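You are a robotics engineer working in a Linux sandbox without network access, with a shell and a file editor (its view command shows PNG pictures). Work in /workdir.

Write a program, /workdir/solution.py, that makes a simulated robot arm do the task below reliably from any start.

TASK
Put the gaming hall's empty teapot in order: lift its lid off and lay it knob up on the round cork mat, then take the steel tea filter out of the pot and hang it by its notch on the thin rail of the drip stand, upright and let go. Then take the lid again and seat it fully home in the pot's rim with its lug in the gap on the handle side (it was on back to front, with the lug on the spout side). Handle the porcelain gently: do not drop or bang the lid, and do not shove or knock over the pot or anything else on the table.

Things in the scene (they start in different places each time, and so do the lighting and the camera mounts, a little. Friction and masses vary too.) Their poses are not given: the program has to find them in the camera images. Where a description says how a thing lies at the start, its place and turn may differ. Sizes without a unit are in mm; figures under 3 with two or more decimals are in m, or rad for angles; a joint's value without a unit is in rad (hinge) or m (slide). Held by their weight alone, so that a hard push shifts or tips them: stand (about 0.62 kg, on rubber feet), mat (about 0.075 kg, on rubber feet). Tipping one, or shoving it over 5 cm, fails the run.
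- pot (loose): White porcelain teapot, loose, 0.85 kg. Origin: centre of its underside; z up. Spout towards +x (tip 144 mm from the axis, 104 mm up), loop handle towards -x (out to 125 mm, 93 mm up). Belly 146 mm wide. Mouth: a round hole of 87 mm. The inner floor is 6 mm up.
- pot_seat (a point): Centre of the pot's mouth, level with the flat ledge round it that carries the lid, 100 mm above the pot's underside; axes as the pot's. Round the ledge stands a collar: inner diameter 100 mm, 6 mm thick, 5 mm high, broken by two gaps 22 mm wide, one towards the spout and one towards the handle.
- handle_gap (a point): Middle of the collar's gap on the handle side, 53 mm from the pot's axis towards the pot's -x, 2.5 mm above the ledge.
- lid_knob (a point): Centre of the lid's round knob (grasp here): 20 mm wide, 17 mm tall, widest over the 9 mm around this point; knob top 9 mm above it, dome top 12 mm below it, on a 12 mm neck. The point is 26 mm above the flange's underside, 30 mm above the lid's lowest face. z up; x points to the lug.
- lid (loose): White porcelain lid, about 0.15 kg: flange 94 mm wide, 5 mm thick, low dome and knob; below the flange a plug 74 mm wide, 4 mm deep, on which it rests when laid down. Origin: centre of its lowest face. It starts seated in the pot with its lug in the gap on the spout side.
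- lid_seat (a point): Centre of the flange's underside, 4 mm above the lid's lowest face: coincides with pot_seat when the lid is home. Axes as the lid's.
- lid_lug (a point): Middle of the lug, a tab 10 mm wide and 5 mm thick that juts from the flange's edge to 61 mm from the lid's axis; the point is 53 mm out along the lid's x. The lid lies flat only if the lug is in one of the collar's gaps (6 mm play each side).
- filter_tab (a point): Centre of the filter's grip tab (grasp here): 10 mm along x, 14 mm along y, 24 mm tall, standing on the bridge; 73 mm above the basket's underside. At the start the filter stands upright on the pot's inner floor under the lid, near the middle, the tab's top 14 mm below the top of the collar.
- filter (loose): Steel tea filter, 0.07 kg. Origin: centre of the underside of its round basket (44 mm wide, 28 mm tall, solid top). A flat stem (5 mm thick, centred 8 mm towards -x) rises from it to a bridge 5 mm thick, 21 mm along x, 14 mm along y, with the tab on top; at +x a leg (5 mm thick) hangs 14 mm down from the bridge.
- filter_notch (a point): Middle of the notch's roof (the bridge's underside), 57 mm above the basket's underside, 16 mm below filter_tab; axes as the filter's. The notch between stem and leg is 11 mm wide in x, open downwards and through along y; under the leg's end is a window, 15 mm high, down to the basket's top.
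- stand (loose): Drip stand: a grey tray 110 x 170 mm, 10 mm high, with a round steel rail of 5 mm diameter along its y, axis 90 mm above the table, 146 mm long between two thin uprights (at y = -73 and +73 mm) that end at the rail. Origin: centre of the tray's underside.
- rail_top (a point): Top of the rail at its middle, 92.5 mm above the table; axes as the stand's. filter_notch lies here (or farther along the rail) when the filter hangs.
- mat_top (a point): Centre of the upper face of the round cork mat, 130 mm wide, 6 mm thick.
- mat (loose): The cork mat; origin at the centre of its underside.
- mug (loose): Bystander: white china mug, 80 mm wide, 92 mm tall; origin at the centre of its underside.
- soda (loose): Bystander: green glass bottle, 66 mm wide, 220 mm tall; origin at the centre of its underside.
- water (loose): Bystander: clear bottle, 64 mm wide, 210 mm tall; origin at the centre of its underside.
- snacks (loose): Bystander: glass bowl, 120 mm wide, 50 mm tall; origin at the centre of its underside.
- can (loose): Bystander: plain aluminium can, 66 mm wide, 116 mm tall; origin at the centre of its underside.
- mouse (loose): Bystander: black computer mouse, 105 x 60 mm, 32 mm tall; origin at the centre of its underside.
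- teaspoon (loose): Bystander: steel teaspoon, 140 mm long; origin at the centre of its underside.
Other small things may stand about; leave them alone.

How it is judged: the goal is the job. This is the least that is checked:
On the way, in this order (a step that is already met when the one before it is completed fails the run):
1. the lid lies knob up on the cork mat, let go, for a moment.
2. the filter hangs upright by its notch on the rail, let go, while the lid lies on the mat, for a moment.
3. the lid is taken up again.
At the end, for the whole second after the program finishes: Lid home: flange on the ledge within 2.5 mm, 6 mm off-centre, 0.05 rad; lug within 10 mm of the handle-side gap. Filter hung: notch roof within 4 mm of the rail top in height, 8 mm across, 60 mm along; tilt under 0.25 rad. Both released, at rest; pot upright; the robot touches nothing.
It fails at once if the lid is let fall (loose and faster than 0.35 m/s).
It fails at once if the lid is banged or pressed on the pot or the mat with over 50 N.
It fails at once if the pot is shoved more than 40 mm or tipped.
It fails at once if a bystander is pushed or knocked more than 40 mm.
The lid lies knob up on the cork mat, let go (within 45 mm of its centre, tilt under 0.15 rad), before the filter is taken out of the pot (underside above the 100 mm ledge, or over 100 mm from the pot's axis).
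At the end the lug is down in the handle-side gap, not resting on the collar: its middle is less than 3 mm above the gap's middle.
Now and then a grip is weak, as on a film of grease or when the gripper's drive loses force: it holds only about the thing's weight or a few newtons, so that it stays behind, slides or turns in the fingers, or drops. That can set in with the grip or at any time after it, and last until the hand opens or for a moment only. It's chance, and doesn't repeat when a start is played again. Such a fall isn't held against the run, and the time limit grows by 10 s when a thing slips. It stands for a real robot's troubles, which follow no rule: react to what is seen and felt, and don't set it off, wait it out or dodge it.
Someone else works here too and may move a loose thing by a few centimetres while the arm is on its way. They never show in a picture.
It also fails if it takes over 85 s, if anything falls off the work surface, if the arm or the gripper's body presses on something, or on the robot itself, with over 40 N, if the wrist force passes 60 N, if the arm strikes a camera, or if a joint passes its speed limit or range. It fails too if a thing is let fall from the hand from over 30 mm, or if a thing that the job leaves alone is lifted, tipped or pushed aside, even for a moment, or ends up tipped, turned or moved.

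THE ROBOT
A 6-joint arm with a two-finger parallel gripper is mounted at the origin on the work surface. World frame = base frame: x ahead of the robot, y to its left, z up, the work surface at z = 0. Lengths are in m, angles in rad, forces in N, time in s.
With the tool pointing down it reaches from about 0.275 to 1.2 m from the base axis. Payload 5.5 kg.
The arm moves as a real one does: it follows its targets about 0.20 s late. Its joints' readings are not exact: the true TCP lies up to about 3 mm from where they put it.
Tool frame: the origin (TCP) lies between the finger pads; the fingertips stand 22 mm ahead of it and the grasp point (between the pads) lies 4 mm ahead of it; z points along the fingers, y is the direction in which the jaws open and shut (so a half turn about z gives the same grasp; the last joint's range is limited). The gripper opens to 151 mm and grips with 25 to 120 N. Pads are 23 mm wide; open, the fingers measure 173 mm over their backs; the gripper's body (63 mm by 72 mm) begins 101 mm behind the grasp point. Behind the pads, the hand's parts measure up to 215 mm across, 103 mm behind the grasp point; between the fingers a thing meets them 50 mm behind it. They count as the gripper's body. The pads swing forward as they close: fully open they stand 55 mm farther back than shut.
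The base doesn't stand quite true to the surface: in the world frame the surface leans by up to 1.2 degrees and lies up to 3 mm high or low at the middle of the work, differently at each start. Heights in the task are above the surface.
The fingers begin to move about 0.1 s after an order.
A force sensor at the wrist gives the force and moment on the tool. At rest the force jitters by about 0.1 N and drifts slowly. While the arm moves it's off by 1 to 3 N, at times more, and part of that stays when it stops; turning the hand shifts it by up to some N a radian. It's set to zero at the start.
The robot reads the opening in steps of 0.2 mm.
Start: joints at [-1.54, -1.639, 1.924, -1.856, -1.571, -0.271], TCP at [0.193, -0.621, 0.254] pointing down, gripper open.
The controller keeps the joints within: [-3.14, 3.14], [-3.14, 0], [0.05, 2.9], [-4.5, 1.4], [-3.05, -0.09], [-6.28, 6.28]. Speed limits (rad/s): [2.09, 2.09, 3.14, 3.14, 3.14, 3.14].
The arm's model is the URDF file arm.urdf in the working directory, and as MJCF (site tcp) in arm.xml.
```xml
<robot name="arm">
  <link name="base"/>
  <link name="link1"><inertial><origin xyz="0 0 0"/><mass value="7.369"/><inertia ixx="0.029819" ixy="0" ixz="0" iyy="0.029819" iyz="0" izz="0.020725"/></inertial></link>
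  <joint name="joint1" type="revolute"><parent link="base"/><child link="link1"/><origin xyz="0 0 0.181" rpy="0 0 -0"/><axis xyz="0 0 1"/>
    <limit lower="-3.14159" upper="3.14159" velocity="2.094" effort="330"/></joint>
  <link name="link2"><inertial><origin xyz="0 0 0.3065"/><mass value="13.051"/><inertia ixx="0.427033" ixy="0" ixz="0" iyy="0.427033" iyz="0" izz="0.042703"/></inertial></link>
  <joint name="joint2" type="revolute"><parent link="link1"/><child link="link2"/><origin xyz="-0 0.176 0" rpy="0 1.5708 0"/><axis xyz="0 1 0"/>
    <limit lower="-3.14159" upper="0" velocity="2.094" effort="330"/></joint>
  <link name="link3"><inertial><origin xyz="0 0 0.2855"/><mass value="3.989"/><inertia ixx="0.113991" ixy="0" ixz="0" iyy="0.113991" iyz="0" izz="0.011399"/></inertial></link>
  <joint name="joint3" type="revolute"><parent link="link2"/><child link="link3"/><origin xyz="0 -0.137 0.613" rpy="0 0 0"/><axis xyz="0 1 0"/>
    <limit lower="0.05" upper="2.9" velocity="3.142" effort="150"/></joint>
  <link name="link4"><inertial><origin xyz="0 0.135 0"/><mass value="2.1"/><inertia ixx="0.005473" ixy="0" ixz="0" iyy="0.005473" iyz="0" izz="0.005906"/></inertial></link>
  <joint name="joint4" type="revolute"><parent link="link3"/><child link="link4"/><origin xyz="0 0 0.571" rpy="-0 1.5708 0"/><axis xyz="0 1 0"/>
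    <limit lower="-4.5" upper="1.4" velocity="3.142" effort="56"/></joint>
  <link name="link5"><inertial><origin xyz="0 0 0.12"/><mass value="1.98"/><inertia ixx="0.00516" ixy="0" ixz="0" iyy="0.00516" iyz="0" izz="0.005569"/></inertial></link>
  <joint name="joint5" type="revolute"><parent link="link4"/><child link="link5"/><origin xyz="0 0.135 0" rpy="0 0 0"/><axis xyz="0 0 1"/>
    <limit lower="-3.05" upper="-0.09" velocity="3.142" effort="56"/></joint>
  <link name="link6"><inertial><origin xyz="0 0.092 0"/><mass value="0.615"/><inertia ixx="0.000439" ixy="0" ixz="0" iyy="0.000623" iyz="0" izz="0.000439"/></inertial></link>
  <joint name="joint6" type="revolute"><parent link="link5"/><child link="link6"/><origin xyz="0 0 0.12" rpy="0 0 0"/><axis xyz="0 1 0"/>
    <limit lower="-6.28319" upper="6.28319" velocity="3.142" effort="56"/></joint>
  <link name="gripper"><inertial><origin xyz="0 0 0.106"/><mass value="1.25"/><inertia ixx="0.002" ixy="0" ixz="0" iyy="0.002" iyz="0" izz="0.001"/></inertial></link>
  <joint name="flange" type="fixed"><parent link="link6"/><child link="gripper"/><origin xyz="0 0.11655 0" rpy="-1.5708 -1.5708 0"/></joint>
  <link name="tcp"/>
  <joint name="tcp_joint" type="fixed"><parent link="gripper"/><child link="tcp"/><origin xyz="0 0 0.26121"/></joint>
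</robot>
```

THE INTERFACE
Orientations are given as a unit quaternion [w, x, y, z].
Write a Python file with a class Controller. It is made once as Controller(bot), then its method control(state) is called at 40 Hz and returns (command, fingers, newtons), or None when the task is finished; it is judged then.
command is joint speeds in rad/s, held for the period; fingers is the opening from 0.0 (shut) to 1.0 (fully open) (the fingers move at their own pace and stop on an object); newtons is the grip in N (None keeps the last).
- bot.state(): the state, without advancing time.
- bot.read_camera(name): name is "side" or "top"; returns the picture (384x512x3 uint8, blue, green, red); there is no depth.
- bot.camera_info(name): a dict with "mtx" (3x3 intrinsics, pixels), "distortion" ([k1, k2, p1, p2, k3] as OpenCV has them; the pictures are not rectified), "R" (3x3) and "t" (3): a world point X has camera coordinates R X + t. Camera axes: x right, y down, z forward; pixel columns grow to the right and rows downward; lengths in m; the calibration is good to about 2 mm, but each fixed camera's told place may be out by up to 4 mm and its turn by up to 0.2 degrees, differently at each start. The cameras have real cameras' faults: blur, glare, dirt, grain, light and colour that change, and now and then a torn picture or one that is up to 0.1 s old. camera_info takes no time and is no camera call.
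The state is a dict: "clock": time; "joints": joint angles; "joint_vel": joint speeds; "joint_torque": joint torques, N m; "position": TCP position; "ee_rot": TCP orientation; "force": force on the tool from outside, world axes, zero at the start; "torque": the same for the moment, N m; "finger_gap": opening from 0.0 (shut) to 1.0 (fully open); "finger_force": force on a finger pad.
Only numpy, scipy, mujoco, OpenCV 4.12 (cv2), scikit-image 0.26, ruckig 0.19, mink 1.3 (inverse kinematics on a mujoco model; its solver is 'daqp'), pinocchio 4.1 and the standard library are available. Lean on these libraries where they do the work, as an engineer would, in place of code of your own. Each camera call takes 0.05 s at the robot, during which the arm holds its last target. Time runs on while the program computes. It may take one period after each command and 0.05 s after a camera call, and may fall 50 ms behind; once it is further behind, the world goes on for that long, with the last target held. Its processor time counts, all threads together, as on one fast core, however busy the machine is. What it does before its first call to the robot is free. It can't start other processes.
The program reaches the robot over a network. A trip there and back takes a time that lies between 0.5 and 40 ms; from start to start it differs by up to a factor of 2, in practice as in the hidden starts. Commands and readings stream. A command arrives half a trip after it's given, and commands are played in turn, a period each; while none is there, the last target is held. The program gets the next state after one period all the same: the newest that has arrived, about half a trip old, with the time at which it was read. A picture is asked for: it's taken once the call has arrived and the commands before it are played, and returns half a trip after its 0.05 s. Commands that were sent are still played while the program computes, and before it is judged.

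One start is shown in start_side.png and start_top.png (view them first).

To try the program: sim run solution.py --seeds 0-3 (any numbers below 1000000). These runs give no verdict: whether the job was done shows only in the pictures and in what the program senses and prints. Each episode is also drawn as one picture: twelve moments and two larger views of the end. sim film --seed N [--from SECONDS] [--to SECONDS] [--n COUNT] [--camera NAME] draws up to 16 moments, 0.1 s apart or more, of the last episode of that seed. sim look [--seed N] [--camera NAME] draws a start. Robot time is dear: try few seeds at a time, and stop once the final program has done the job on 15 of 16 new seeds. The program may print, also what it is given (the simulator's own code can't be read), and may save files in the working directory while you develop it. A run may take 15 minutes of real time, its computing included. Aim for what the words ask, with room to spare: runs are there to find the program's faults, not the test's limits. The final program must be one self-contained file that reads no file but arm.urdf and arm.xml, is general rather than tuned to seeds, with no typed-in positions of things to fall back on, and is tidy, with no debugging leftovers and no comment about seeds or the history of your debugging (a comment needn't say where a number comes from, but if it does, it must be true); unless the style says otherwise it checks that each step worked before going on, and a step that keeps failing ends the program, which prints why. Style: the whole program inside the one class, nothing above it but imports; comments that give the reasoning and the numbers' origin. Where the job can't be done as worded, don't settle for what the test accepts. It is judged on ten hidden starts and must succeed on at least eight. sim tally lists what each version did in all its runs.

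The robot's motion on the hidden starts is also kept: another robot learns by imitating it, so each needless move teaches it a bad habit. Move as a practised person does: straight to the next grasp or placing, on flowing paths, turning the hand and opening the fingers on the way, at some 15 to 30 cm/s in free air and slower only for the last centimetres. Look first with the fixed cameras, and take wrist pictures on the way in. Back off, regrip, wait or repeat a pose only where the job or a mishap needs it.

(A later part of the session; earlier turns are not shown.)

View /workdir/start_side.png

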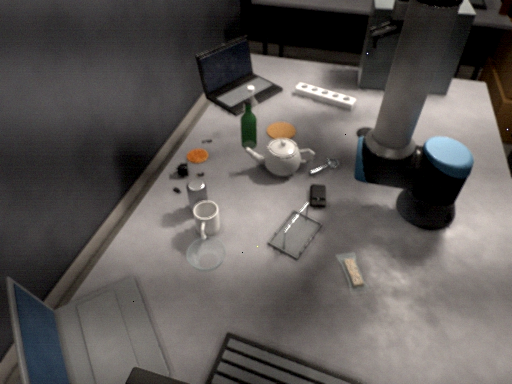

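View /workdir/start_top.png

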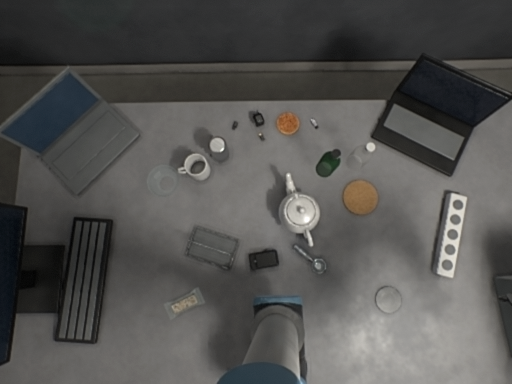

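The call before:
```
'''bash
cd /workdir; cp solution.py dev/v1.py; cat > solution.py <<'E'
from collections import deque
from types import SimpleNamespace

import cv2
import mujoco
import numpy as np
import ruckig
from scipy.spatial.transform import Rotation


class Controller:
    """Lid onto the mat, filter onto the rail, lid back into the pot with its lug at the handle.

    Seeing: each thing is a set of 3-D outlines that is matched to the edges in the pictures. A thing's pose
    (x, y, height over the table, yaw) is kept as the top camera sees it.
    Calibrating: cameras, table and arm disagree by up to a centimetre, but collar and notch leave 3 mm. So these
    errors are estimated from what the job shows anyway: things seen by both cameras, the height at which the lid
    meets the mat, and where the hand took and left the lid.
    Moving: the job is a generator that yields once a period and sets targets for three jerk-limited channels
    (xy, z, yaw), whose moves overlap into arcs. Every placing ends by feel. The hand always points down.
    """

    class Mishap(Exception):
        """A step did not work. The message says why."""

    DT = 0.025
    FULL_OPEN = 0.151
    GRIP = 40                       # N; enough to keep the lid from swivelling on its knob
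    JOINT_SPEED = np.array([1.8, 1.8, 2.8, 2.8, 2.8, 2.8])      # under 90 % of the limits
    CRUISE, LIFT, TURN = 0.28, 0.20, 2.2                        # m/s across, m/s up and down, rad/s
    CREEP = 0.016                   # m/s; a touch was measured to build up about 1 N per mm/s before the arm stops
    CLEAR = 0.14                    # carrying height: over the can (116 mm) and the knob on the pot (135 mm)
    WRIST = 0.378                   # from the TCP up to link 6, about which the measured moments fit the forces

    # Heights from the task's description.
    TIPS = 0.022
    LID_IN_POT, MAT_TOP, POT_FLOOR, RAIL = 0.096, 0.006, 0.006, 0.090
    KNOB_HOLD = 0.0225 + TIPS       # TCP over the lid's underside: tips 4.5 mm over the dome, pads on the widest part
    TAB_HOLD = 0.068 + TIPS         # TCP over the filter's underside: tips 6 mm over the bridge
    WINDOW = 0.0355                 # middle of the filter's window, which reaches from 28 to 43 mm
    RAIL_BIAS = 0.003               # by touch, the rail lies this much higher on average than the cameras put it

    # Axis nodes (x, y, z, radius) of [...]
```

                          touched - load.at[2] + self.LID_IN_POT - self.MAT_TOP, 0.001)
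        self.lid.pose[:2] -= self.correction('top', self.lid) @ self.errors
        yield from self.let_go(0.036, lambda: self.sight_lid(self.look('side')[0]))

    def hang_filter(self, again):
        if self.load is None:
            yield from self.take_filter(again)
        else:
            yield from self.review(self.stand)
        yield from self.hook_filter()

    def take_filter(self, again):
        yield from self.step_aside(self.circle(self.pot, 0.04, 0.1), self.place(self.pot))
        picture, = self.look('top', frames=3)
        self.follow(self.pot, [picture])
        self.sight_lid(picture)
        inside, heading = self.find_filter(picture)
        # Jaws on the tab's 10 mm: that centres and squares the filter across the rail, where it matters.
        yaw = self.nearest(heading + np.pi / 2, np.pi)

        def goal():
            return np.r_[self.place(self.pot) + inside + [0, 0, self.POT_FLOOR + self.TAB_HOLD], yaw]
        # Open 30 mm, the fingers measure 52 mm and pass the 87 mm mouth with the filter 15 mm off centre.
        yield from self.travel(goal, self.pot, self.CLEAR + self.TIPS, self.z.now[0] + 0.025, 0.03, 0.04, opening=0.03)
        yield from self.pick_up(goal()[2], 'tab', 0.004, 0.015, self.RAIL + 0.035 + self.TAB_HOLD)
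        self.load.hold = self.load.at[2] - self.place(self.pot)[2] - self.POT_FLOOR
        # From above, leg and stem look alike. In practice the leg has stood in the spout's half of the pot, so
        # that side is tried first; the touch on the rail shows whether it is right.
        self.load.grasp = yaw - self.nearest(heading, np.pi, self.pot.pose[3])

    def hook_filter(self):
        """Go down beside the rail, take it in through the window up to the stem, and lower the notch onto it."""
        load = self.load
        heading = self.nearest(self.stand.pose[3], np.pi, self.yaw.now[0] - load.grasp)

        def rail():
            return self.place(self.stand) + [0, 0, self.RAIL + self.RAIL_BIAS]

        def leg():
            return self.nearest(self.stand.pose[3], np.pi, heading)

        def goal():                                             # 35 mm off: 10 mm between basket and rail
            return np.r_[rail() - 0.035 * self.turn(leg())[:, 0] + [0, 0, load.hold - self.WINDOW], leg() + load.grasp]
        yield from self.travel(goal, self.stand, self.RAIL + 0.035 + load.hold, 0.1 + load.hold, 0.045, 0.08)
        self.aim(self.z, goal()[2:3], self.LIFT)
        yield from self.wait(lambda: self.z.done and self.tcp()[2] < self.z.now[0] + 0.012)
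        trouble = yield from self.thread(rail(), self.turn(leg())[:, 0])
        level = self.z.now[0]
        if trouble is None:
            # From the window the roof meets the rail after 14 to 24 mm, the leg's end after 10 mm at most.
            touched = yield from self.feel(level - 0.03, 0.02)
            if touched is not None and level - touched > 0.012:
                yield from self.let_go(0.036)
                return
            trouble = 'the rail is not in the notch'
        self.aim(self.z, [level], 0.05)
        yield from self.settle()
        self.aim(self.xy, goal()[:2], 0.05)
        yield from self.settle()
        raise self.Mishap(trouble)

    def thread(self, rail, ahead):
        """Bring the rail under the notch. Returns None, or what went wrong.

        How far the filter's axis has got past the rail when they touch tells which part touched: +3 mm the
        stem's inside, -13 mm the leg (too low) or the stem's back (wrong way round), -24.5 mm the basket (too high).
        """
        height_known = False
        for _ in range(5):
            met = yield from self.push(rail + 0.014 * ahead, ahead, brisk=rail - 0.004 * ahead)
            if met is None:
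                return 'the filter met no rail'
            depth = (met - rail) @ ahead
            if depth > -0.004:
                self.aim(self.xy, (met - 0.0025 * ahead)[:2], 0.03)     # 3 mm of play, less what the stand gave
                yield from self.wait(lambda: self.xy.done)
                return None
            self.aim(self.xy, (met - 0.003 * ahead)[:2], 0.05)
            yield from self.settle()
            reversed_ = height_known
            if depth < -0.019 and not height_known:
                self.aim(self.z, self.z.now - 0.008, 0.05)
            elif not height_known:
                # The basket's top is under the rail here: touching it gives the window's height.
                start = self.tcp()[2]
                touched = yield from self.feel(start + 0.03, self.CREEP)
                if touched is None:
                    return 'the basket met no rail'
                self.aim(self.z, [touched - 0.005], 0.05)
                height_known, reversed_ = True, touched - start < 0.009
            if reversed_:
                half_turn = np.copysign(np.pi, self.joints[5])
                self.load.grasp += half_turn + np.pi - np.pi
                self.aim(self.yaw, self.yaw.now + half_turn, self.TURN)
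            yield from self.settle()
        return 'the rail does not enter the window'

    def seat_lid(self, again):
        if self.load is None and again:
            yield from self.refind_lid()
            if self.lid is None or self.lid.pose[2] > 0.05:     # on the pot its lug cannot be made out
                yield from self.take_lid(self.nearest(np.pi / 2, np.pi))
        if self.load is not None:                               # lay it down, to see it and the pot afresh
            yield from self.put_lid_on_mat()
            yield from self.review(self.lid)
            yield from self.review(self.pot)
        elif not again:
            picture, = self.look('top', frames=2)
            self.sight_lid(picture)
            self.follow(self.pot, [picture])
        # Held as it was laid down, the lid needs no further turn, so that errors common to both places cancel.
        yaw = self.yaw.now[0] if self.lid.hand is None else self.nearest(self.lid.hand[2], np.pi)
        yield from self.take_lid(yaw, lambda: self.follow(self.pot, self.look('top', frames=2)))
        load = self.load

        def goal():
            return np.r_[self.place(self.pot) + [0, 0, self.LID_IN_POT + load.hold],
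                         self.nearest(self.pot.pose[3] + np.pi + load.grasp, 2 * np.pi, yaw)]
        yield from self.travel(goal, self.pot, self.CLEAR + load.hold, 0.07 + load.hold, 0.011, self.CREEP)
        yield from self.bed_lid(goal()[:3])
        yield from self.let_go(0.04)
        yield from self.step_aside(self.circle(self.pot, 0.05, 0.1))
        if not self.covered(self.look('top', frames=3)[0]):
            raise self.Mishap('the lid does not lie in the collar')

    def bed_lid(self, home):
        """Lower the lid until it is felt to be home; on the collar it stops 5 mm too high."""
        shift = np.zeros(3)
        for _ in range(6):
            touched = yield from self.feel(home[2] - 0.012, self.CREEP)
            if touched is None:
                raise self.Mishap('the lid met no pot')
            if touched < home[2] + 0.0025:
                return
            free = np.median(np.array(self.felt)[:-3], axis=0)
            yield from self.pause(0.1)
            force, moment = np.split(np.mean(np.array(self.felt)[-4:], axis=0) - free, 2)
            if force[2] < 1.5:                                  # it only grazed the collar's edge and slid off
                continue
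            # The moment about the flange's centre shows on which side it rests; the seat lies the other way.
            moment -= np.cross([0, 0, -self.WRIST - self.load.hold], force)
            away = np.array([moment[1], -moment[0], 0]) / np.linalg.norm(moment[:2])
            self.aim(self.z, [touched + 0.0012], 0.03)
            yield from self.pause(0.4)
            shift += 0.0032 * away
            if np.linalg.norm(shift) > 0.01:
                break
            met = yield from self.push(home + shift, away)
            if met is not None:
                # Meeting the collar from inside, the lid is home after all: it had slid down in the fingers.
                self.aim(self.xy, (met - 0.002 * away)[:2], 0.03)
                yield from self.pause(0.3)
                if (yield from self.feel(home[2] - 0.012, self.CREEP)) is not None:
                    return
        raise self.Mishap('the lid stays on the collar')

    def refind_lid(self):
        """Find the lid after a miss or a slip: where it was, in the pot, or wherever it has come down."""
        self.opening = 0.048
        last = self.tcp() if self.lost_at is None else self.lost_at
        self.lost_at = None
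        yield from self.step_aside(np.r_[last[:2], 0] + self.ring(0.08, 0.05, 0.05, np.zeros(3), 12)[0])
        top, side = self.look('top', 'side', frames=3)
        self.follow(self.pot, [top])
        if self.covered(top):
            self.pot.shape, self.lid = 'pot', None
            return
        self.pot.shape = 'open pot'
        self.follow(self.mat, [top])
        found = []
        for centre, height, reach in ((last, 0.002, 0.15), (self.pot.pose, self.LID_IN_POT + 0.003, 0.045)):
            pose = np.r_[centre[:2], height, 0]
            view = self.view(top, 'stray lid', pose, reach)
            shifts = self.lattice(reach, 0.002)
            scores = self.score(view, 'stray lid', pose, shifts, [0], 2, strict=True)[0][0]
            pose[:3] += shifts[scores.argmax()]
            found.append((scores.max(), self.fit([view], 'stray lid', pose, 0.003, np.pi)[0]))
        score, pose = max(found, key=lambda candidate: candidate[0])
        if score < 0.3:
            raise self.Mishap('the lid is not to be seen lying knob up')
        self.lid = SimpleNamespace(shape='stray lid', pose=pose, offset=None, hand=None)
        if pose[2] < 0.05 and np.linalg.norm(pose[:2] - self.mat.pose[:2]) < 0.03:
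            self.lid.shape, pose[2] = 'lid', self.MAT_TOP
            self.sight_lid(top)

    def review(self, thing):
        """Get out of the top camera's way and find a thing again."""
        yield from self.step_aside(self.circle(thing, 0.07, self.SHAPES[thing.shape].middle))
        picture, = self.look('top', frames=3)
        self.follow(thing, [picture])
        if thing is self.lid:
            self.sight_lid(picture)

    # ------------------------------------------------------------------ moving and feeling

    def channel(self, start, acceleration, jerk):
        n = len(start)
        plan = ruckig.InputParameter(n)
        plan.current_position = plan.target_position = list(start)
        plan.max_velocity, plan.max_acceleration, plan.max_jerk = [0.1] * n, [acceleration] * n, [jerk] * n
        plan.synchronization = ruckig.Synchronization.Phase     # straight lines
        return SimpleNamespace(planner=ruckig.Ruckig(n, self.DT), plan=plan, out=ruckig.OutputParameter(n),
                               now=np.array(start, float), done=True)

    @staticmethod
    def aim(axis, target, speed, arrive=0.0):
        way = abs(np.asarray(target) - axis.now)
        share = way.max() / np.linalg.norm(way) if way.any() else 1
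        axis.plan.target_position = list(target)
        axis.plan.target_velocity = [arrive] * len(way)
        axis.plan.max_velocity = [speed * share] * len(way)
        axis.done = False

    @staticmethod
    def halt(axis, where):
        """Put the target where the hand is, which takes back the lead it has over the arm."""
        axis.plan.current_position = axis.plan.target_position = list(where)
        axis.plan.current_velocity = axis.plan.current_acceleration = axis.plan.target_velocity = [0.0] * len(where)
        axis.now = np.array(where, float)

    def brake(self):
        for axis in (self.xy, self.z, self.yaw):
            speed, limit = np.array(axis.plan.current_velocity), axis.plan.max_acceleration[0]
            time = np.linalg.norm(speed) / limit + limit / axis.plan.max_jerk[0]
            self.aim(axis, axis.now + speed * time / 2, max(np.linalg.norm(speed), 0.05))

    def forward(self, joints):
        self.data.qpos[:] = joints
        mujoco.mj_kinematics(self.model, self.data)
        return self.data.site_xpos[0].copy(), self.data.site_xmat[0].reshape(3, 3).copy()

    def inverse(self, position, yaw, rounds=2):
        """Newton steps from the present joint target."""
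        joints, jacobian = self.joints.copy(), np.zeros((6, 6))
        down = self.turn(yaw) * [1, -1, -1]
        for _ in range(rounds):
            at, axes = self.forward(joints)
            mujoco.mj_comPos(self.model, self.data)
            mujoco.mj_jacSite(self.model, self.data, jacobian[:3], jacobian[3:], 0)
            joints += np.linalg.solve(jacobian, np.r_[position - at, Rotation.from_matrix(down @ axes.T).as_rotvec()])
        return joints

    def tcp(self):
        return np.array(self.state['position'], float)

    def gap(self):
        return self.state['finger_gap'] * self.FULL_OPEN

    def weak(self):
        return self.state['finger_force'] < 0.65 * self.GRIP

    def jolt(self):
        """The latest force and moment against those of the last quarter second, which rids them of drift."""
        felt = np.array(self.felt)
        return felt[-1] - np.median(felt[:-2], axis=0)

    def nearest(self, angle, period, near=None):
        near = self.yaw.now[0] if near is None else near
        return angle + period * round((near - angle) / period)

    def wait(self, condition, limit=8.0):
        """Let periods pass until the condition holds, watching the thing in the hand all the while."""
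        for _ in range(round(limit / self.DT)):
            if condition():
                return
            yield
            if self.load is not None:
                self.load.slid |= bool(self.weak() or abs(self.gap() - self.load.width) > 0.0008)
                if self.gap() < 0.003:
                    self.load, self.lost_at = None, self.tcp()
                    raise self.Mishap('it slipped out of the fingers')

    def pause(self, seconds):
        yield from self.wait(lambda: False, seconds)

    def settle(self):
        yield from self.wait(lambda: self.xy.done and self.z.done and self.yaw.done)

    def detour(self, start, end):
        """A point on the robot's side of a bottle that stands too near the straight way, or None.

        120 mm is the bottle's radius (33), the lid with its lug (61) and a margin.
        """
        way = end - start
        for bottle in sorted(self.bottles, key=np.linalg.norm):
            closest = start + way * np.clip((bottle - start) @ way / (way @ way + 1e-9), 0, 1)
            room = min(0.12, np.linalg.norm(bottle - start) - 0.01, np.linalg.norm(bottle - end) - 0.01)
            if np.linalg.norm(bottle - closest) < room:
                aside = np.array([-way[1], way[0]]) / np.linalg.norm(way)
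                return bottle - 0.145 * aside * np.sign(aside @ bottle)
        return None

    def travel(self, goal, thing, clear, free, slow, creep, opening=None):
        """Go up, over and down in one arc, and arrive `slow` above goal() = (x, y, z, yaw), sinking at `creep`.

        The way across begins at the TCP height `free` and runs at `clear` over the table. On the way down the
        thing is looked at once more, as someone may have moved it.
        """
        target = goal()
        top = clear + max(self.table(self.xy.now), self.table(target))

        def left(point):
            return np.linalg.norm(point[:2] - self.xy.now)

        def unturned():
            return abs(target[3] - self.yaw.now[0])
        if left(target) > 0.03:
            sinking = self.CRUISE * (self.z.now[0] - top) / left(target)
            self.aim(self.z, [top], np.clip(sinking, 0.03, self.LIFT) if sinking > 0 else self.LIFT)
            yield from self.wait(lambda: self.z.now[0] > min(free, top - 0.005))
        self.opening = opening or self.opening
        # The turn is spread over about three quarters of the way.
        self.aim(self.yaw, target[3:], min(self.TURN, 0.2 + 1.3 * unturned() / (left(target) / self.CRUISE + 0.1)))
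        via = self.detour(self.xy.now, target[:2])
        if via is not None:
            self.aim(self.xy, via, self.CRUISE)
            yield from self.wait(lambda: left(via) < 0.06)
        self.aim(self.xy, target[:2], self.CRUISE)
        # The last 50 mm take 0.4 s, in which the hand only gets down to the tops of the things about.
        yield from self.wait(lambda: left(target) < 0.05 and unturned() < 0.7)
        if self.load is not None and self.load.slid:            # it may hang lower than thought
            slow += 0.008
        self.aim(self.z, [target[2] + slow], self.LIFT, -creep)
        yield from self.wait(lambda: self.z.done or (left(target) < 0.006 and self.z.now[0] < target[2] + 0.08))
        blockers, rim = self.blockers(self.state['joints'], 0), self.circle(thing, 0.07, 0.03)
        names = [name for name, camera in self.cameras.items() if self.visible(camera, blockers, rim).mean() > 0.3]
        if names and self.follow(thing, self.look(*names)):
            self.aim(self.z, [target[2] + slow + 0.012], self.LIFT)
            yield from self.pause(0.1)
            self.follow(thing, self.look(*names))               # one torn picture must not send the hand astray
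            target = goal()
            self.aim(self.xy, target[:2], self.CRUISE)
            self.aim(self.yaw, target[3:], self.TURN)
            yield from self.wait(lambda: left(target) < 0.005 and unturned() < 0.1)
            self.aim(self.z, [target[2] + slow], self.LIFT, -creep)
        yield from self.wait(lambda: self.z.done)

    def step_aside(self, points, onward=None):
        """If the arm hides the points from the top camera, go to the handiest place where it does not."""
        camera = self.cameras['top']
        if self.visible(camera, self.blockers(self.state['joints'], 0.005), points).all() and self.xy.done:
            return
        here = np.array(self.xy.plan.target_position)
        height = self.CLEAR + (self.TIPS + 0.01 if self.load is None else self.load.hold)
        spots = [here + r * self.turn(a)[:2, 0] for r in np.arange(0, 0.4, 0.03) for a in np.arange(12) * np.pi / 6]
        spots.sort(key=lambda spot: np.linalg.norm(spot - here)
                   + (0 if onward is None else np.linalg.norm(spot - onward[:2])))
        for spot in spots:
            if (0.34 < np.linalg.norm(spot) < 0.75 and self.detour(here, spot) is None
                    and min(np.linalg.norm(spot - bottle) for bottle in self.bottles) > 0.13
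                    and self.visible(camera, self.blockers(self.inverse(np.r_[spot, height], self.yaw.now[0], 4), 0.012),
                                     points).all()):
                break
        else:
            raise self.Mishap("the arm finds no place out of the top camera's way")
        free = min(self.z.now[0] + 0.025, height - 0.005) if self.load is None else height - 0.025
        self.aim(self.z, [height], self.LIFT)
        yield from self.wait(lambda: self.z.now[0] > free)
        self.aim(self.xy, spot, self.CRUISE)
        yield from self.wait(lambda: np.linalg.norm(self.tcp() - np.r_[spot, height]) < 0.008)

    def feel(self, end, speed):
        """Move down or up to the height `end`. Returns the height of a touch on the way, or None."""
        sense = np.sign(self.z.now[0] - end)
        self.aim(self.z, [end], speed)

        def lag():
            return abs(self.tcp()[2] - self.z.now[0])

        def contact():                                          # the sensor's noise grows with the speed, as lag does
            return sense * self.jolt()[2] > 2 + 60 * lag()
        yield from self.wait(lambda: contact() or (self.z.done and lag() < 0.002))
        if not contact():
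            return None
        self.halt(self.z, self.tcp()[2:])
        return self.tcp()[2]

    def push(self, end, ahead, brisk=None):
        """Move level to `end`, faster as far as `brisk`. Returns the TCP at a touch on the way, or None.

        The stand tips at about 3 N on the rail. The moment shows 1 N more clearly than the force does.
        """
        def contact():
            return np.cross(self.jolt()[3:], [0, 0, 1]) @ ahead / (self.WRIST + 0.05) > 0.8
        if brisk is not None:
            self.aim(self.xy, end[:2], 0.03)
            yield from self.wait(lambda: contact() or (self.xy.now - brisk[:2]) @ ahead[:2] > 0)
        self.aim(self.xy, end[:2], 0.012)
        yield from self.wait(lambda: contact() or (self.xy.done and (self.tcp() - end) @ ahead > -0.0005), 3)
        if not contact():
            return None
        self.halt(self.xy, self.tcp()[:2])
        return self.tcp()

    def pick_up(self, height, part, least, most, clear, meanwhile=None):
        """Go down to `height`, close on a part that reads between `least` and `most` wide, and begin to lift."""
        if (yield from self.feel(height, 0.035)) is not None:
            self.aim(self.z, self.z.now + 0.02, self.LIFT)
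            yield from self.settle()
            raise self.Mishap(f'the fingers met something above the {part}')
        wide = self.opening
        for _ in range(3):
            self.opening = 0.0
            yield from self.pause(2 * self.DT)
            if meanwhile is not None:                           # the fingers take 0.3 s to shut
                meanwhile()
            gaps = deque(maxlen=3)

            def shut():
                gaps.append(self.gap())
                return len(gaps) == 3 and gaps[-1] < wide - 0.008 and np.ptp(gaps) < 0.0003
            yield from self.wait(shut, 1.5)
            width = self.gap()
            if not least < width < most:
                yield from self.let_go(wide)
                raise self.Mishap(f'the fingers closed to {width * 1000:.0f} mm, which is not the {part}')
            self.load = SimpleNamespace(width=width, at=self.tcp(), yaw=self.yaw.now[0], slid=False)
            self.aim(self.z, [clear + self.table(self.xy.now)], self.LIFT)
            yield from self.wait(lambda: self.weak() or self.tcp()[2] > self.load.at[2] + 0.003)
            if not self.weak():
                return
            # The grip has given way with the thing hardly off its place: better to take hold anew than to carry it.
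            self.load = None
            self.halt(self.z, self.tcp()[2:])
            yield from self.pause(0.2)
            yield from self.feel(height, 0.025)
            yield from self.let_go(wide)
            self.aim(self.z, [height], 0.05)
            yield from self.settle()
        raise self.Mishap(f'the grip on the {part} stays weak')

    def let_go(self, opening, meanwhile=None):
        self.load, self.opening = None, opening
        yield from self.pause(2 * self.DT)
        if meanwhile is not None:
            meanwhile()
        yield from self.wait(lambda: self.gap() > opening - 0.008, 1.0)

    # ------------------------------------------------------------------ calibrating

    def slope(self, at):
        """The row that turns the errors into the table's height at a place, counted from the middle of the work."""
        row = np.zeros(len(self.PRIOR))
        row[15:18] = 1, at[0] - 0.52, at[1]
        return row

    def table(self, at):
        return self.slope(at) @ self.errors + self.errors[14]

    def correction(self, name, thing):
        """The two rows that turn the errors into what must be added to x and y of a thing as a camera sees it."""
        camera = self.cameras[name]
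        ray = thing.pose[:3] + [0, 0, self.SHAPES[thing.shape].middle] - camera.at
        shift = np.zeros((3, len(self.PRIOR)))
        shift[:, camera.first:camera.first + 6] = np.c_[np.eye(3), np.cross(np.eye(3), ray).T]
        # An error in height slides the thing along the ray.
        rows = shift[:2] + np.outer(ray[:2] / ray[2], self.slope(thing.pose) - shift[2])
        rows[:, 12:14] = np.eye(2)
        return rows

    def place(self, thing):
        """Where the TCP's reading would be at the thing's origin."""
        return thing.pose[:3] + np.r_[self.correction('top', thing) @ self.errors, self.table(thing.pose)]

    def circle(self, thing, radius, height):
        return self.place(thing) + self.ring(radius, height, height, np.zeros(3), 12)[0]

    def offset(self, thing):
        """What the side camera sees of a pose, less what the top camera sees."""
        if thing.offset is not None:
            return thing.offset
        return np.r_[(self.correction('top', thing) - self.correction('side', thing)) @ self.errors, 0, 0]

    def note(self, key, rows, values, sigma):
        """Add or renew the fact rows @ errors = values, and solve again, with Cauchy weights against outliers."""
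        self.facts[key] = np.column_stack([np.atleast_2d(rows), np.atleast_1d(values)]) / sigma
        facts = np.vstack(list(self.facts.values()))
        A, b, weight = facts[:, :-1], facts[:, -1], np.ones(len(facts))
        for _ in range(4):
            self.errors = np.linalg.solve(A.T * weight @ A + np.diag(self.PRIOR ** -2), A.T @ (weight * b))
            weight = 1 / (1 + ((A @ self.errors - b) / 2.5) ** 2)

    def tie(self, key, thing, name, pose, hand, sigma, only_along_pads=False):
        """Note that the knob, seen at `pose`, was in the hand at (x, y, yaw). The jaws centre it, the pads do not."""
        pads = self.turn(hand[2])[:2, 0]
        rows, values = self.correction(name, thing), hand[:2] - pose[:2]
        rows[:, 18] = -pads
        if only_along_pads:
            rows, values = pads @ rows, pads @ values
        self.note(key, rows, values, sigma)

    def triangulate(self, thing, side):
        pose, score, seen = self.fit([self.view(side, thing.shape, thing.pose, 0.024)], thing.shape, thing.pose,
                                     0.024, 0.02)
        if score > 0.5 and seen > 0.5:
            thing.offset = pose - thing.pose
            self.note(thing.shape, self.correction('top', thing) - self.correction('side', thing), thing.offset[:2],
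                      0.002 / min(score, 1.6))

    def sight_lid(self, picture):
        """Measure the lid on the mat. If it lies where the hand first left it, that ties the camera to the arm."""
        lid, name = self.lid, picture.camera.name
        guess = lid.pose + (self.offset(lid) if name == 'side' else 0)
        view = self.view(picture, 'lid', guess, 0.018)
        pose, score, seen = self.fit([view], 'lid', guess, 0.018, 0.3)
        if score < 1 or seen < 0.7:
            return
        if lid.hand is not None:
            self.tie('laid ' + name, lid, name, pose, lid.hand, 0.0007 if name == 'top' else 0.0015)
        if name == 'top' and seen > 0.97:                       # all in view: the lug may be sought all round
            lid.pose = self.fit([view], 'lid', pose, 0.001, np.pi, (0.001, 0.0003))[0]
        else:
            lid.pose[:2] += (pose - guess)[:2]

    # ------------------------------------------------------------------ seeing

    def look(self, *names, frames=1):
        # A picture may be 0.1 s old, so a moving arm is taken to be thicker.
        blockers = self.blockers(self.state['joints'], 0.003 + 0.05 * np.abs(self.state['joint_vel'][:3]).max())
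        return [SimpleNamespace(camera=self.cameras[name], blockers=blockers,
                                frames=[self.bot.read_camera(name) for _ in range(frames)]) for name in names]

    def blockers(self, joints, margin):
        """Balls (x, y, z, radius) that cover the arm."""
        self.forward(joints)
        body = self.balls[:, 0].astype(int)
        turned = np.einsum('nij,nj->ni', self.data.xmat[body].reshape(-1, 3, 3), self.balls[:, 1:4])
        return np.c_[self.data.xpos[body] + turned, self.balls[:, 4] + margin]

    @staticmethod
    def visible(camera, blockers, points):
        ray = camera.at - points
        ray /= np.linalg.norm(ray, axis=1, keepdims=True)
        to = blockers[None, :, :3] - points[:, None]
        along = np.maximum((to * ray[:, None]).sum(2), 0)
        return ((to * to).sum(2) - along ** 2 > blockers[:, 3] ** 2).all(1)

    @staticmethod
    def turn(yaw):
        c, s = np.cos(yaw), np.sin(yaw)
        return np.array([[c, -s, 0], [s, c, 0], [0, 0, 1]])

    @staticmethod
    def project(camera, points):
        """Pixels of an array of points of any shape. These lenses have only the first two radial terms."""
        local = points @ camera.R.T + camera.t
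        p = local[..., :2] / local[..., 2:]
        r2 = (p * p).sum(-1, keepdims=True)
        return p * (1 + r2 * (camera.k[0] + r2 * camera.k[1])) * camera.f + camera.c

    @staticmethod
    def lattice(reach, step):
        n = round(reach / step)
        return np.c_[np.mgrid[-n:n + 1, -n:n + 1].reshape(2, -1).T * step, np.zeros((2 * n + 1) ** 2)]

    @staticmethod
    def ring(radius, low, high, eye, n):
        """Points and tangents of a disc's contour: its lower edge towards the eye, its upper edge away from it."""
        angle = np.arange(n) * 2 * np.pi / n
        out = np.c_[np.cos(angle), np.sin(angle), np.zeros(n)]
        points = radius * out
        points[:, 2] = (low + high) / 2 - (high - low) / 2 * np.tanh(20 * out @ eye)
        return points, np.cross([0, 0, 1], out)

    @staticmethod
    def polyline(nodes, step=0.007):
        points, tangents = [], []
        for a, b in zip(np.array(nodes[:-1], float), np.array(nodes[1:], float)):
            length = np.linalg.norm((b - a)[:3])
            n = max(1, round(length / step))
            points.append(a + np.outer((np.arange(n) + 0.5) / n, b - a))
            tangents.append(np.tile((b - a)[:3] / length, (n, 1)))
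        return np.vstack(points), np.vstack(tangents)

    def tube(self, nodes, eye):
        points, tangents = self.polyline(nodes)
        side = np.cross(tangents, eye)
        side *= points[:, 3:] / (np.linalg.norm(side, axis=1, keepdims=True) + 1e-9)
        return np.vstack([points[:, :3] + side, points[:, :3] - side]), np.vstack([tangents, -tangents])

    def outline(self, shape, eye):
        """A shape as seen from the direction `eye`, in its own frame: a list of (kind, points, tangents).

        Kinds: 'step' is brighter on the left of its tangent, 'edge' on either side, 'dark' is a dark line and
        'line' a dark or a glinting one.
        """
        oblique = eye[2] < 0.85
        if shape == 'mat':
            return [('step', *self.ring(.065, 0, .006, eye, 48))]
        if shape == 'water':                                    # only its white cap shows well
            return [('step', *self.ring(.0155, .193, .21, eye, 24))]
        if shape == 'soda':
            foot, along = self.ring(.033, 0, 0, eye, 24)
            near = foot @ eye > 0
            return [('step', *self.tube([(0, 0, .01, .033), (0, 0, .13, .033)], eye)), ('step', foot[near], along[near])]
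        if shape == 'seam':                                     # the groove between flange (47 mm) and collar (50 mm)
            return [('dark', *self.ring(.0485, .104, .104, eye, 44))]
        if shape in ('lid', 'stray lid'):
            rim, along = self.ring(.047, .004, .009, eye, 48)
            lug = self.polyline([(.049, -.005, .0065), (.061, -.005, .0065), (.061, .005, .0065), (.049, .005, .0065)],
                                .003)
            if shape == 'lid':                                  # white on cork
                return [('step', rim[2:-1], along[2:-1]), ('step', *lug)]
            return [('edge', rim[2:-1], along[2:-1]), ('step', *self.ring(.008, .033, .036, eye, 16))]
        if shape == 'stand':
            tray = [(.053 * i, .085 * j, .006) for i, j in ((1, 1), (-1, 1), (-1, -1), (1, -1), (1, 1))]
            parts = [('dark', *self.polyline(tray[i:i + 2])) for i in range(4)]
            parts.append(('line', *self.polyline([(0, -.07, .09), (0, .07, .09)], .004)))
            if oblique:
                parts += [('dark', *self.polyline([(0, y, .012), (0, y, .088)], .004)) for y in (-.073, .073)]
            return parts
        return self.pot_outline(shape, eye, oblique)

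    def pot_outline(self, shape, eye, oblique):
        centre = np.array([0, 0, .051])                         # the belly fits a ball of radius 72 mm about here
        across = np.cross(eye, [0, 0, 1])
        across /= np.linalg.norm(across)
        belly, along = (circle[:, :2] @ [across, np.cross(eye, across)] for circle in self.ring(.072, 0, 0, eye, 60))
        belly += centre
        keep = (belly[:, 2] > .004) & (belly[:, 2] < .09) & (abs(belly[:, 1]) > .015)
        parts = [('edge', belly[keep], along[keep])]
        for nodes in (self.SPOUT, self.HANDLE):
            points, tangents = self.tube(nodes, eye)
            keep = ((points - centre) @ eye > 0) | (np.linalg.norm(np.cross(points - centre, eye), axis=1) > .076)
            parts.append(('edge', points[keep], tangents[keep]))
        if oblique:                                             # the collar's far side
            points, tangents = self.ring(.056, .105, .105, eye, 44)
            keep = points[:, :2] @ eye[:2] < -.012
            parts.append(('edge', points[keep], tangents[keep]))
        if shape == 'pot':
            return parts + self.outline('seam', eye)
        points, tangents = self.ring(.0435, .1, .1, eye, 60)    # the mouth, dark inside
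        return parts + [('step', points, -tangents)]

    @staticmethod
    def cut(picture, low, high, mix):
        """One plane from a part of a picture. The median of three frames drops a torn one."""
        planes = [np.float32(frame[low[1]:high[1], low[0]:high[0]]) @ np.float32(mix) for frame in picture.frames]
        return np.median(planes, axis=0) if len(planes) > 2 else np.mean(planes, axis=0)

    def view(self, picture, shape, pose, reach, zoom=2, blur=0.6):
        """The picture round a pose as one field for each kind of outline.

        A field is complex: its angle is the direction across the feature (doubled where the side does not matter),
        and its size is the strength against the local contrast, which makes it independent of the lighting.
        """
        spec = self.SHAPES[shape]
        half = reach + spec.size
        box = [(x, y, z) for x in (-half, half) for y in (-half, half) for z in (0, spec.tall)]
        corners = self.project(picture.camera, pose[:3] + box)
        low = np.clip(corners.min(0), 0, np.array(picture.frames[0].shape[1::-1]) - 32).astype(int)
        plane = self.cut(picture, low, np.maximum(corners.max(0).astype(int), low + 32), spec.mix)
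        plane = cv2.resize(plane, None, fx=zoom, fy=zoom, interpolation=cv2.INTER_CUBIC)
        plane = cv2.GaussianBlur(plane, (0, 0), blur * zoom)

        def derivative(i, j):
            return cv2.Sobel(plane, cv2.CV_32F, i, j, scale=zoom ** (i + j) / (8 if i + j == 1 else 4))

        def contrast(size):                                     # the median stands for the grain
            return cv2.blur(size, (9 * zoom | 1,) * 2) + 1.5 * np.median(size[::3, ::3]) + 0.1
        xx, yy = derivative(2, 0), derivative(0, 2)
        gradient, bend = derivative(1, 0) + 1j * derivative(0, 1), xx - yy + 2j * derivative(1, 1)
        gradient /= contrast(abs(gradient))
        # Unlike the curvature, the top and black hats have no side lobes beside a glinting line.
        kernel = np.ones((3 * zoom | 1,) * 2, np.uint8)
        thin = cv2.morphologyEx(plane, cv2.MORPH_BLACKHAT, kernel) + cv2.morphologyEx(plane, cv2.MORPH_TOPHAT, kernel)
        fields = {'step': gradient,
                  'edge': gradient ** 2 / (abs(gradient) + 1e-6),
                  'dark': bend * (xx + yy > 0) / contrast(abs(bend)),
                  'line': bend * np.sign(xx + yy) * thin / (contrast(thin) * (abs(bend) + 1e-6))}
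        fields = {kind: np.complex64(field).view(np.float32).reshape(*plane.shape, 2) for kind, field in fields.items()}
        return SimpleNamespace(camera=picture.camera, blockers=picture.blockers, fields=fields, low=low, zoom=zoom,
                               offset=np.zeros(4))

    def score(self, view, shape, pose, shifts, turns, stride=1, strict=False):
        """How well the outline matches for each turn and shift of a pose, and the share of it that is in view.

        A clean match scores 1 to 2, clutter under 0.5. `strict` takes the harmonic mean over the outline's parts,
        so that a few strong lines on a keyboard cannot pass for the whole.
        """
        camera, pose = view.camera, pose + view.offset
        centre = pose[:3] + [0, 0, self.SHAPES[shape].middle]
        eye = (camera.at - centre) @ self.turn(pose[3])
        spins = np.array([self.turn(pose[3] + turn).T for turn in turns])
        moves = np.float32((self.project(camera, centre + shifts) - self.project(camera, centre)) * view.zoom)
        sums, counts, total = [], [], 0
        for kind, points, tangents in self.outline(shape, eye / np.linalg.norm(eye)):
            points, tangents = points[::stride], tangents[::stride]
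            free = self.visible(camera, view.blockers, points @ self.turn(pose[3]).T + pose[:3])
            total += len(points)
            if not free.any():
                continue
            world = points[free] @ spins + pose[:3]
            pixels = self.project(camera, world)
            along = (self.project(camera, world + 0.001 * tangents[free] @ spins) - pixels) @ [1, 1j]
            normal = -1j * along / (abs(along) + 1e-9)
            weights = np.complex64(normal if kind == 'step' else normal ** 2)
            pixels = np.float32((pixels - view.low + 0.5) * view.zoom - 0.5)
            sums.append([cv2.remap(view.fields[kind], at + moves[:, None], None, cv2.INTER_LINEAR)
                         .reshape(len(moves), -1) @ weight.view(np.float32) for at, weight in zip(pixels, weights)])
            counts.append(free.sum())
        if not counts:
            return np.zeros((len(turns), len(shifts))), 0
        if strict:
            means = np.maximum(np.array(sums) / np.float32(counts)[:, None, None], 0)
            return 1 / np.mean(1 / (means + 0.3), axis=0) - 0.3, sum(counts) / total
        return np.sum(sums, axis=0) / total, sum(counts) / total

    def fit(self, views, shape, pose, reach, swing, steps=(0.003, 0.001, 0.0003)):
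        """The best pose within `reach` and `swing`, on ever finer grids; its score, and how much of it is seen."""
        pose, arm = np.array(pose, float), self.SHAPES[shape].arm
        for step in steps:
            shifts = self.lattice(reach, step)
            n = round(swing * arm / step)
            turns = np.arange(-n, n + 1) * step / arm if n else [0]
            results = [self.score(view, shape, pose, shifts, turns, 2 if step > 0.002 else 1) for view in views]
            total = sum(scores for scores, _ in results)
            i, j = np.unravel_index(total.argmax(), total.shape)
            pose += np.r_[shifts[j], turns[i]]
            reach, swing = step, min(swing, step / max(arm, 0.01))
        seen = sum(share for _, share in results)
        return pose, total[i, j] / max(seen, 0.001), seen

    def search(self, shape, pictures):
        """Find a shape anywhere in front of the robot: peaks in the top picture, tested in both."""
        top, side = pictures
        whole = self.view(top, shape, np.array([0.56, 0, 0, 0]), 0.6, zoom=1, blur=0.9)
        shifts = self.lattice(0.11, 0.005)                      # tiles small enough for the parallax not to change
        stand = shape == 'stand'                                # the others are round, or mostly so
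        turns = np.arange(24) * np.pi / 24 - np.pi / 2 if stand else [0]
        peaks = []
        for tile in self.lattice(0.44, 0.22):
            if abs(tile[0]) < 0.3:
                centre = tile + [0.56, 0, 0]
                scores, _ = self.score(whole, shape, np.r_[centre, 0], shifts, turns, 4 if stand else 2, strict=stand)
                i, j = np.unravel_index(scores.argmax(), scores.shape)
                peaks.append((scores[i, j], np.r_[centre + shifts[j], turns[i]]))
        found = []
        for _, pose in sorted(peaks, key=lambda peak: -peak[0])[:4]:
            view = self.view(top, shape, pose, 0.012)
            pose = self.fit([view], shape, pose, 0.009, np.pi if shape == 'pot' else 0.12)[0]
            tests = ((view, self.lattice(0.004, 0.001)), (self.view(side, shape, pose, 0.024), self.lattice(0.024, 0.002)))
            score = sum(self.score(view, shape, pose, near, [0], strict=True)[0].max() for view, near in tests)
            found.append(SimpleNamespace(shape=shape, pose=pose, offset=None, score=score))
        return max(found, key=lambda thing: thing.score)

    def follow(self, thing, pictures):
        """Renew a thing's pose from what the arm leaves in view. Returns whether it has been moved."""
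        views = [self.view(picture, thing.shape, thing.pose, 0.055) for picture in pictures]
        for view in views:
            if view.camera.name == 'side':
                view.offset = self.offset(thing)
        here, stays, seen = self.fit(views, thing.shape, thing.pose, 0.003, 0.02, (0.001, 0.0003))
        rough = self.fit(views, thing.shape, thing.pose, 0.052, 0.25, (0.004,))[0]
        there, moves, _ = self.fit(views, thing.shape, rough, 0.004, 0.05, (0.001, 0.0003))
        if seen > 0.3 and moves > max(0.55, 1.25 * stays):
            thing.pose = there
            return True
        if len(pictures[0].frames) > 1 and seen > 0.8 and stays > 0.8:
            # Only a calm and clear look refines the pose. The arm's shadow shifts a fit by about 1 mm, so
            # changes of that size are averaged.
            small = np.linalg.norm((here - thing.pose)[:2]) < 0.0015
            thing.pose = (thing.pose + here) / 2 if small else here
        return False

    def seam(self, top):
        view = self.view(top, 'seam', self.pot.pose, 0.003)
        return self.fit([view], 'seam', self.pot.pose, 0.002, 0, (0.0005,))[1]

    def covered(self, top):
        """Whether the lid lies in the collar: then the dark groove round it shows as it did at the start."""
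        return self.seam(top) > 0.5 * self.pot.seam

    def draw_filter(self, camera, pose, low, size, zoom):
        """The filter as labels: 1 basket's wall and rim, 2 its top, 3 upright faces, 4 bridge's top, 5 tab's top."""
        spin = self.turn(pose[3])
        eye = (camera.at - pose[:3]) @ spin
        labels = np.zeros((size * zoom,) * 2, np.uint8)

        def fill(points, label):
            pixels = (self.project(camera, np.array(points) @ spin.T + pose[:3]) - low + 0.5) * zoom - 0.5
            cv2.fillConvexPoly(labels, cv2.convexHull(np.int32(pixels * 16)), label, shift=4)
        rim = self.ring(.022, .028, .028, eye, 24)[0]
        fill(np.vstack([rim, rim * [1, 1, 0]]), 1)
        fill(rim * [.85, .85, 1], 2)
        y = np.copysign(.007, eye[1])
        for k in (0, 1, 2, 3) if eye[0] > 0 else (1, 0, 2, 3):  # far to near
            x0, x1, z0, z1 = self.BLOCKS[k]
            fill([(x1 if eye[0] > 0 else x0, b, c) for b in (-y, y) for c in (z0, z1)], 3)
            fill([(a, y, c) for a in (x0, x1) for c in (z0, z1)], 3)
            if k > 1:
                fill([(a, b, z1) for a in (x0, x1) for b in (-y, y)], k + 2)
        return labels

    def find_filter(self, picture):
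        """The filter's place from the pot's axis, and its heading up to a half turn.

        The bridge is only 6 by 4 pixels, too few for edges. So the filter is drawn in each pose, the shades of its
        faces and of the pot's floor are fitted by least squares, and the pose with the least misfit is taken.
        """
        camera, size, zoom = picture.camera, 40, 4
        base = self.pot.pose[:3] + [0, 0, self.POT_FLOOR]
        bridge = base + [0, 0, .06]
        middle, rim = self.project(camera, self.pot.pose[:3] + [(0, 0, .1), (.0435, 0, .1)])
        low = np.round(middle).astype(int) - size // 2
        plane = self.cut(picture, low, low + size, self.GREY)
        mouth = np.mgrid[:size, :size][::-1].reshape(2, -1).T
        mouth = mouth[np.linalg.norm(mouth + low - middle, axis=1) < np.linalg.norm(rim - middle) - 2]

        def compare(yaw, shifts, pixels):
            labels = self.draw_filter(camera, np.r_[base, yaw], low, size, zoom)
            layers = cv2.GaussianBlur(np.float32(labels[..., None] == np.arange(1, 6)), (0, 0), 0.7 * zoom)
            moves = self.project(camera, bridge + shifts) - self.project(camera, bridge)
            at = np.float32((pixels - moves[:, None] + 0.5) * zoom - 0.5)
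            u, v = (pixels - pixels.mean(0)).T / 10
            floor = np.broadcast_to(np.c_[np.ones(len(u)), u, v, u * u + v * v], (len(shifts), len(u), 4))
            A = np.dstack([floor] + [cv2.remap(part, at, None, cv2.INTER_LINEAR)
                                     for part in (layers[..., :4], layers[..., 4])])
            seen = plane[pixels[:, 1], pixels[:, 0]]
            shades = np.linalg.solve(A.mT @ A + 0.01 * np.eye(9), (A.mT @ seen)[..., None])
            misfit = (((A @ shades)[..., 0] - seen) ** 2).mean(1) / (seen.var() + 1e-6)
            misfit += (shades[:, 7:, 0] < shades[:, 5]).any(1)  # bridge and tab are brighter than the basket's top
            return misfit.min(), shifts[misfit.argmin()]
        shift = min((compare(yaw, self.lattice(0.021, 0.003), mouth) for yaw in (0, np.pi / 2)), key=lambda r: r[0])[1]
        near = mouth[np.linalg.norm(mouth + low - self.project(camera, bridge + shift), axis=1) < 6.5]
        misfits, shifts = zip(*(compare(yaw, shift + self.lattice(0.003, 0.00075), near)
                                for yaw in np.arange(24) * np.pi / 12))
        misfit = np.reshape(misfits, (2, 12)).mean(0)
        k = misfit.argmin()
        # A filter that stands upright fits its own heading clearly better than the others.
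        if misfit[k] > 0.85 * np.median(misfit):
            raise self.Mishap('no filter is to be seen standing in the pot')
        before, after = misfit[k - 1], misfit[(k + 1) % 12]
        vertex = (before - after) / (2 * (before + after - 2 * misfit[k]) + 1e-9)
        return (shifts[k] + shifts[k + 12]) / 2, (k + vertex) * np.pi / 12
E
sed -i 's/self.load.grasp += half_turn + np.pi - np.pi/self.load.grasp += half_turn/' solution.py
cat > dev/t8.py <<'E'
from common import *
import sys
for s in [0,1,2,4,5,6,7,8,9,10]:
    C,D=offline(s); T=[p for p in D['pics'] if p[1]=='top']
    P0=pic(C,T[:3]); P1=pic(C,T[-3:]); pf=C.pot.pose.copy()
    C.pot.pose=C.fit([C.view(P0,'pot',pf,.01)],'pot',pf,.009,.03)[0]; a=C.seam(P0); p0=C.pot.pose; C.pot.pose=pf
    Po=pic(C,[p for p in T if p[0].startswith('hang_filter.take_filter') or 'let_go' in p[0] or 'step_aside' in p[0]][:3]) 
    def stray(P,c,h,r):
        pose=np.r_[c[:2],h,0]; v=C.view(P,'stray lid',pose,r); sh=C.lattice(r,.002); sc=C.score(v,'stray lid',pose,sh,[0],2,strict=True)[0][0]; return f'{sc.max():.2f} {(sh[sc.argmax()][:2]*1e3)}'
    Pm=pic(C,[p for p in T if 5<p[2]['finger_gap']*151<12 or 25<p[2]['finger_gap']*151<40 and p[2]['clock']>18][-2:])
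    print(s,f'seam start {a:.2f} end {C.seam(P1):.2f} open {C.seam(Po):.2f} | on pot start',stray(P0,p0,.099,.045),'end',stray(P1,pf,.099,.045),'open',stray(Po,pf,.099,.045),'| table near pot',stray(Po,pf,.002,.15),'mat',stray(Pm,C.lid.pose,.002,.15))
E
python dev/t8.py
```

```text
0 seam start 1.45 end 1.42 open 0.11 | on pot start 0.80 [-2. -2.] end 0.82 [-2. -2.] open 1.04 [-4.  8.] | table near pot 1.27 [20. -6.] mat 1.60 [ 58. -14.]
1 seam start 1.29 end 1.37 open 0.02 | on pot start 0.72 [ 0. -2.] end 0.64 [-2.  2.] open 1.06 [-4. -2.] | table near pot 1.69 [  8. -12.] mat 0.57 [  8. -30.]
2 seam start 1.32 end 1.14 open 0.18 | on pot start 0.89 [-2. -2.] end 0.68 [2. 4.] open 0.90 [-8.  6.] | table near pot 0.89 [10. -2.] mat 0.00 [-150. -150.]
4 seam start 1.47 end 1.24 open -0.01 | on pot start 1.00 [-4.  2.] end 0.84 [ 2. -4.] open 1.20 [-2. -4.] | table near pot 1.61 [12.  2.] mat 0.44 [ -4. -62.]
5 seam start 1.38 end 0.16 open 0.04 | on pot start 0.86 [ 0. -2.] end 0.81 [ 0. -6.] open 0.86 [-6.  4.] | table near pot 1.30 [18. -4.] mat 1.43 [0. 0.]
6 seam start 1.29 end 1.14 open 0.02 | on pot start 0.77 [2. 0.] end 0.68 [-2.  4.] open 0.94 [-4. -2.] | table near pot 1.06 [ 8. -6.] mat 0.47 [ 14. 124.]
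7 seam start 1.55 end 1.30 open 0.17 | on pot start 0.68 [-2.  2.] end 0.60 [10. 14.] open 1.29 [-10.   0.] | table near pot 1.61 [20. -4.] mat 0.63 [124.  36.]
8 seam start 1.48 end 1.56 open 0.16 | on pot start 0.99 [2. 0.] end 0.80 [-2.  2.] open 1.23 [-8.  4.] | table near pot 1.22 [ 4. -8.] mat 0.58 [-130. -126.]
9 seam start 0.82 end 0.01 open 0.01 | on pot start 0.42 [ 18. -12.] end 0.43 [10. -4.] open 0.96 [-6. -4.] | table near pot 0.96 [ 4. -4.] mat 1.05 [  38. -150.]
10 seam start 1.33 end 0.04 open 0.01 | on pot start 0.82 [-2. -2.] end 0.46 [-8. -2.] open 0.92 [-6.  8.] | table near pot 1.05 [16.  0.] mat 1.74 [0. 2.]
```

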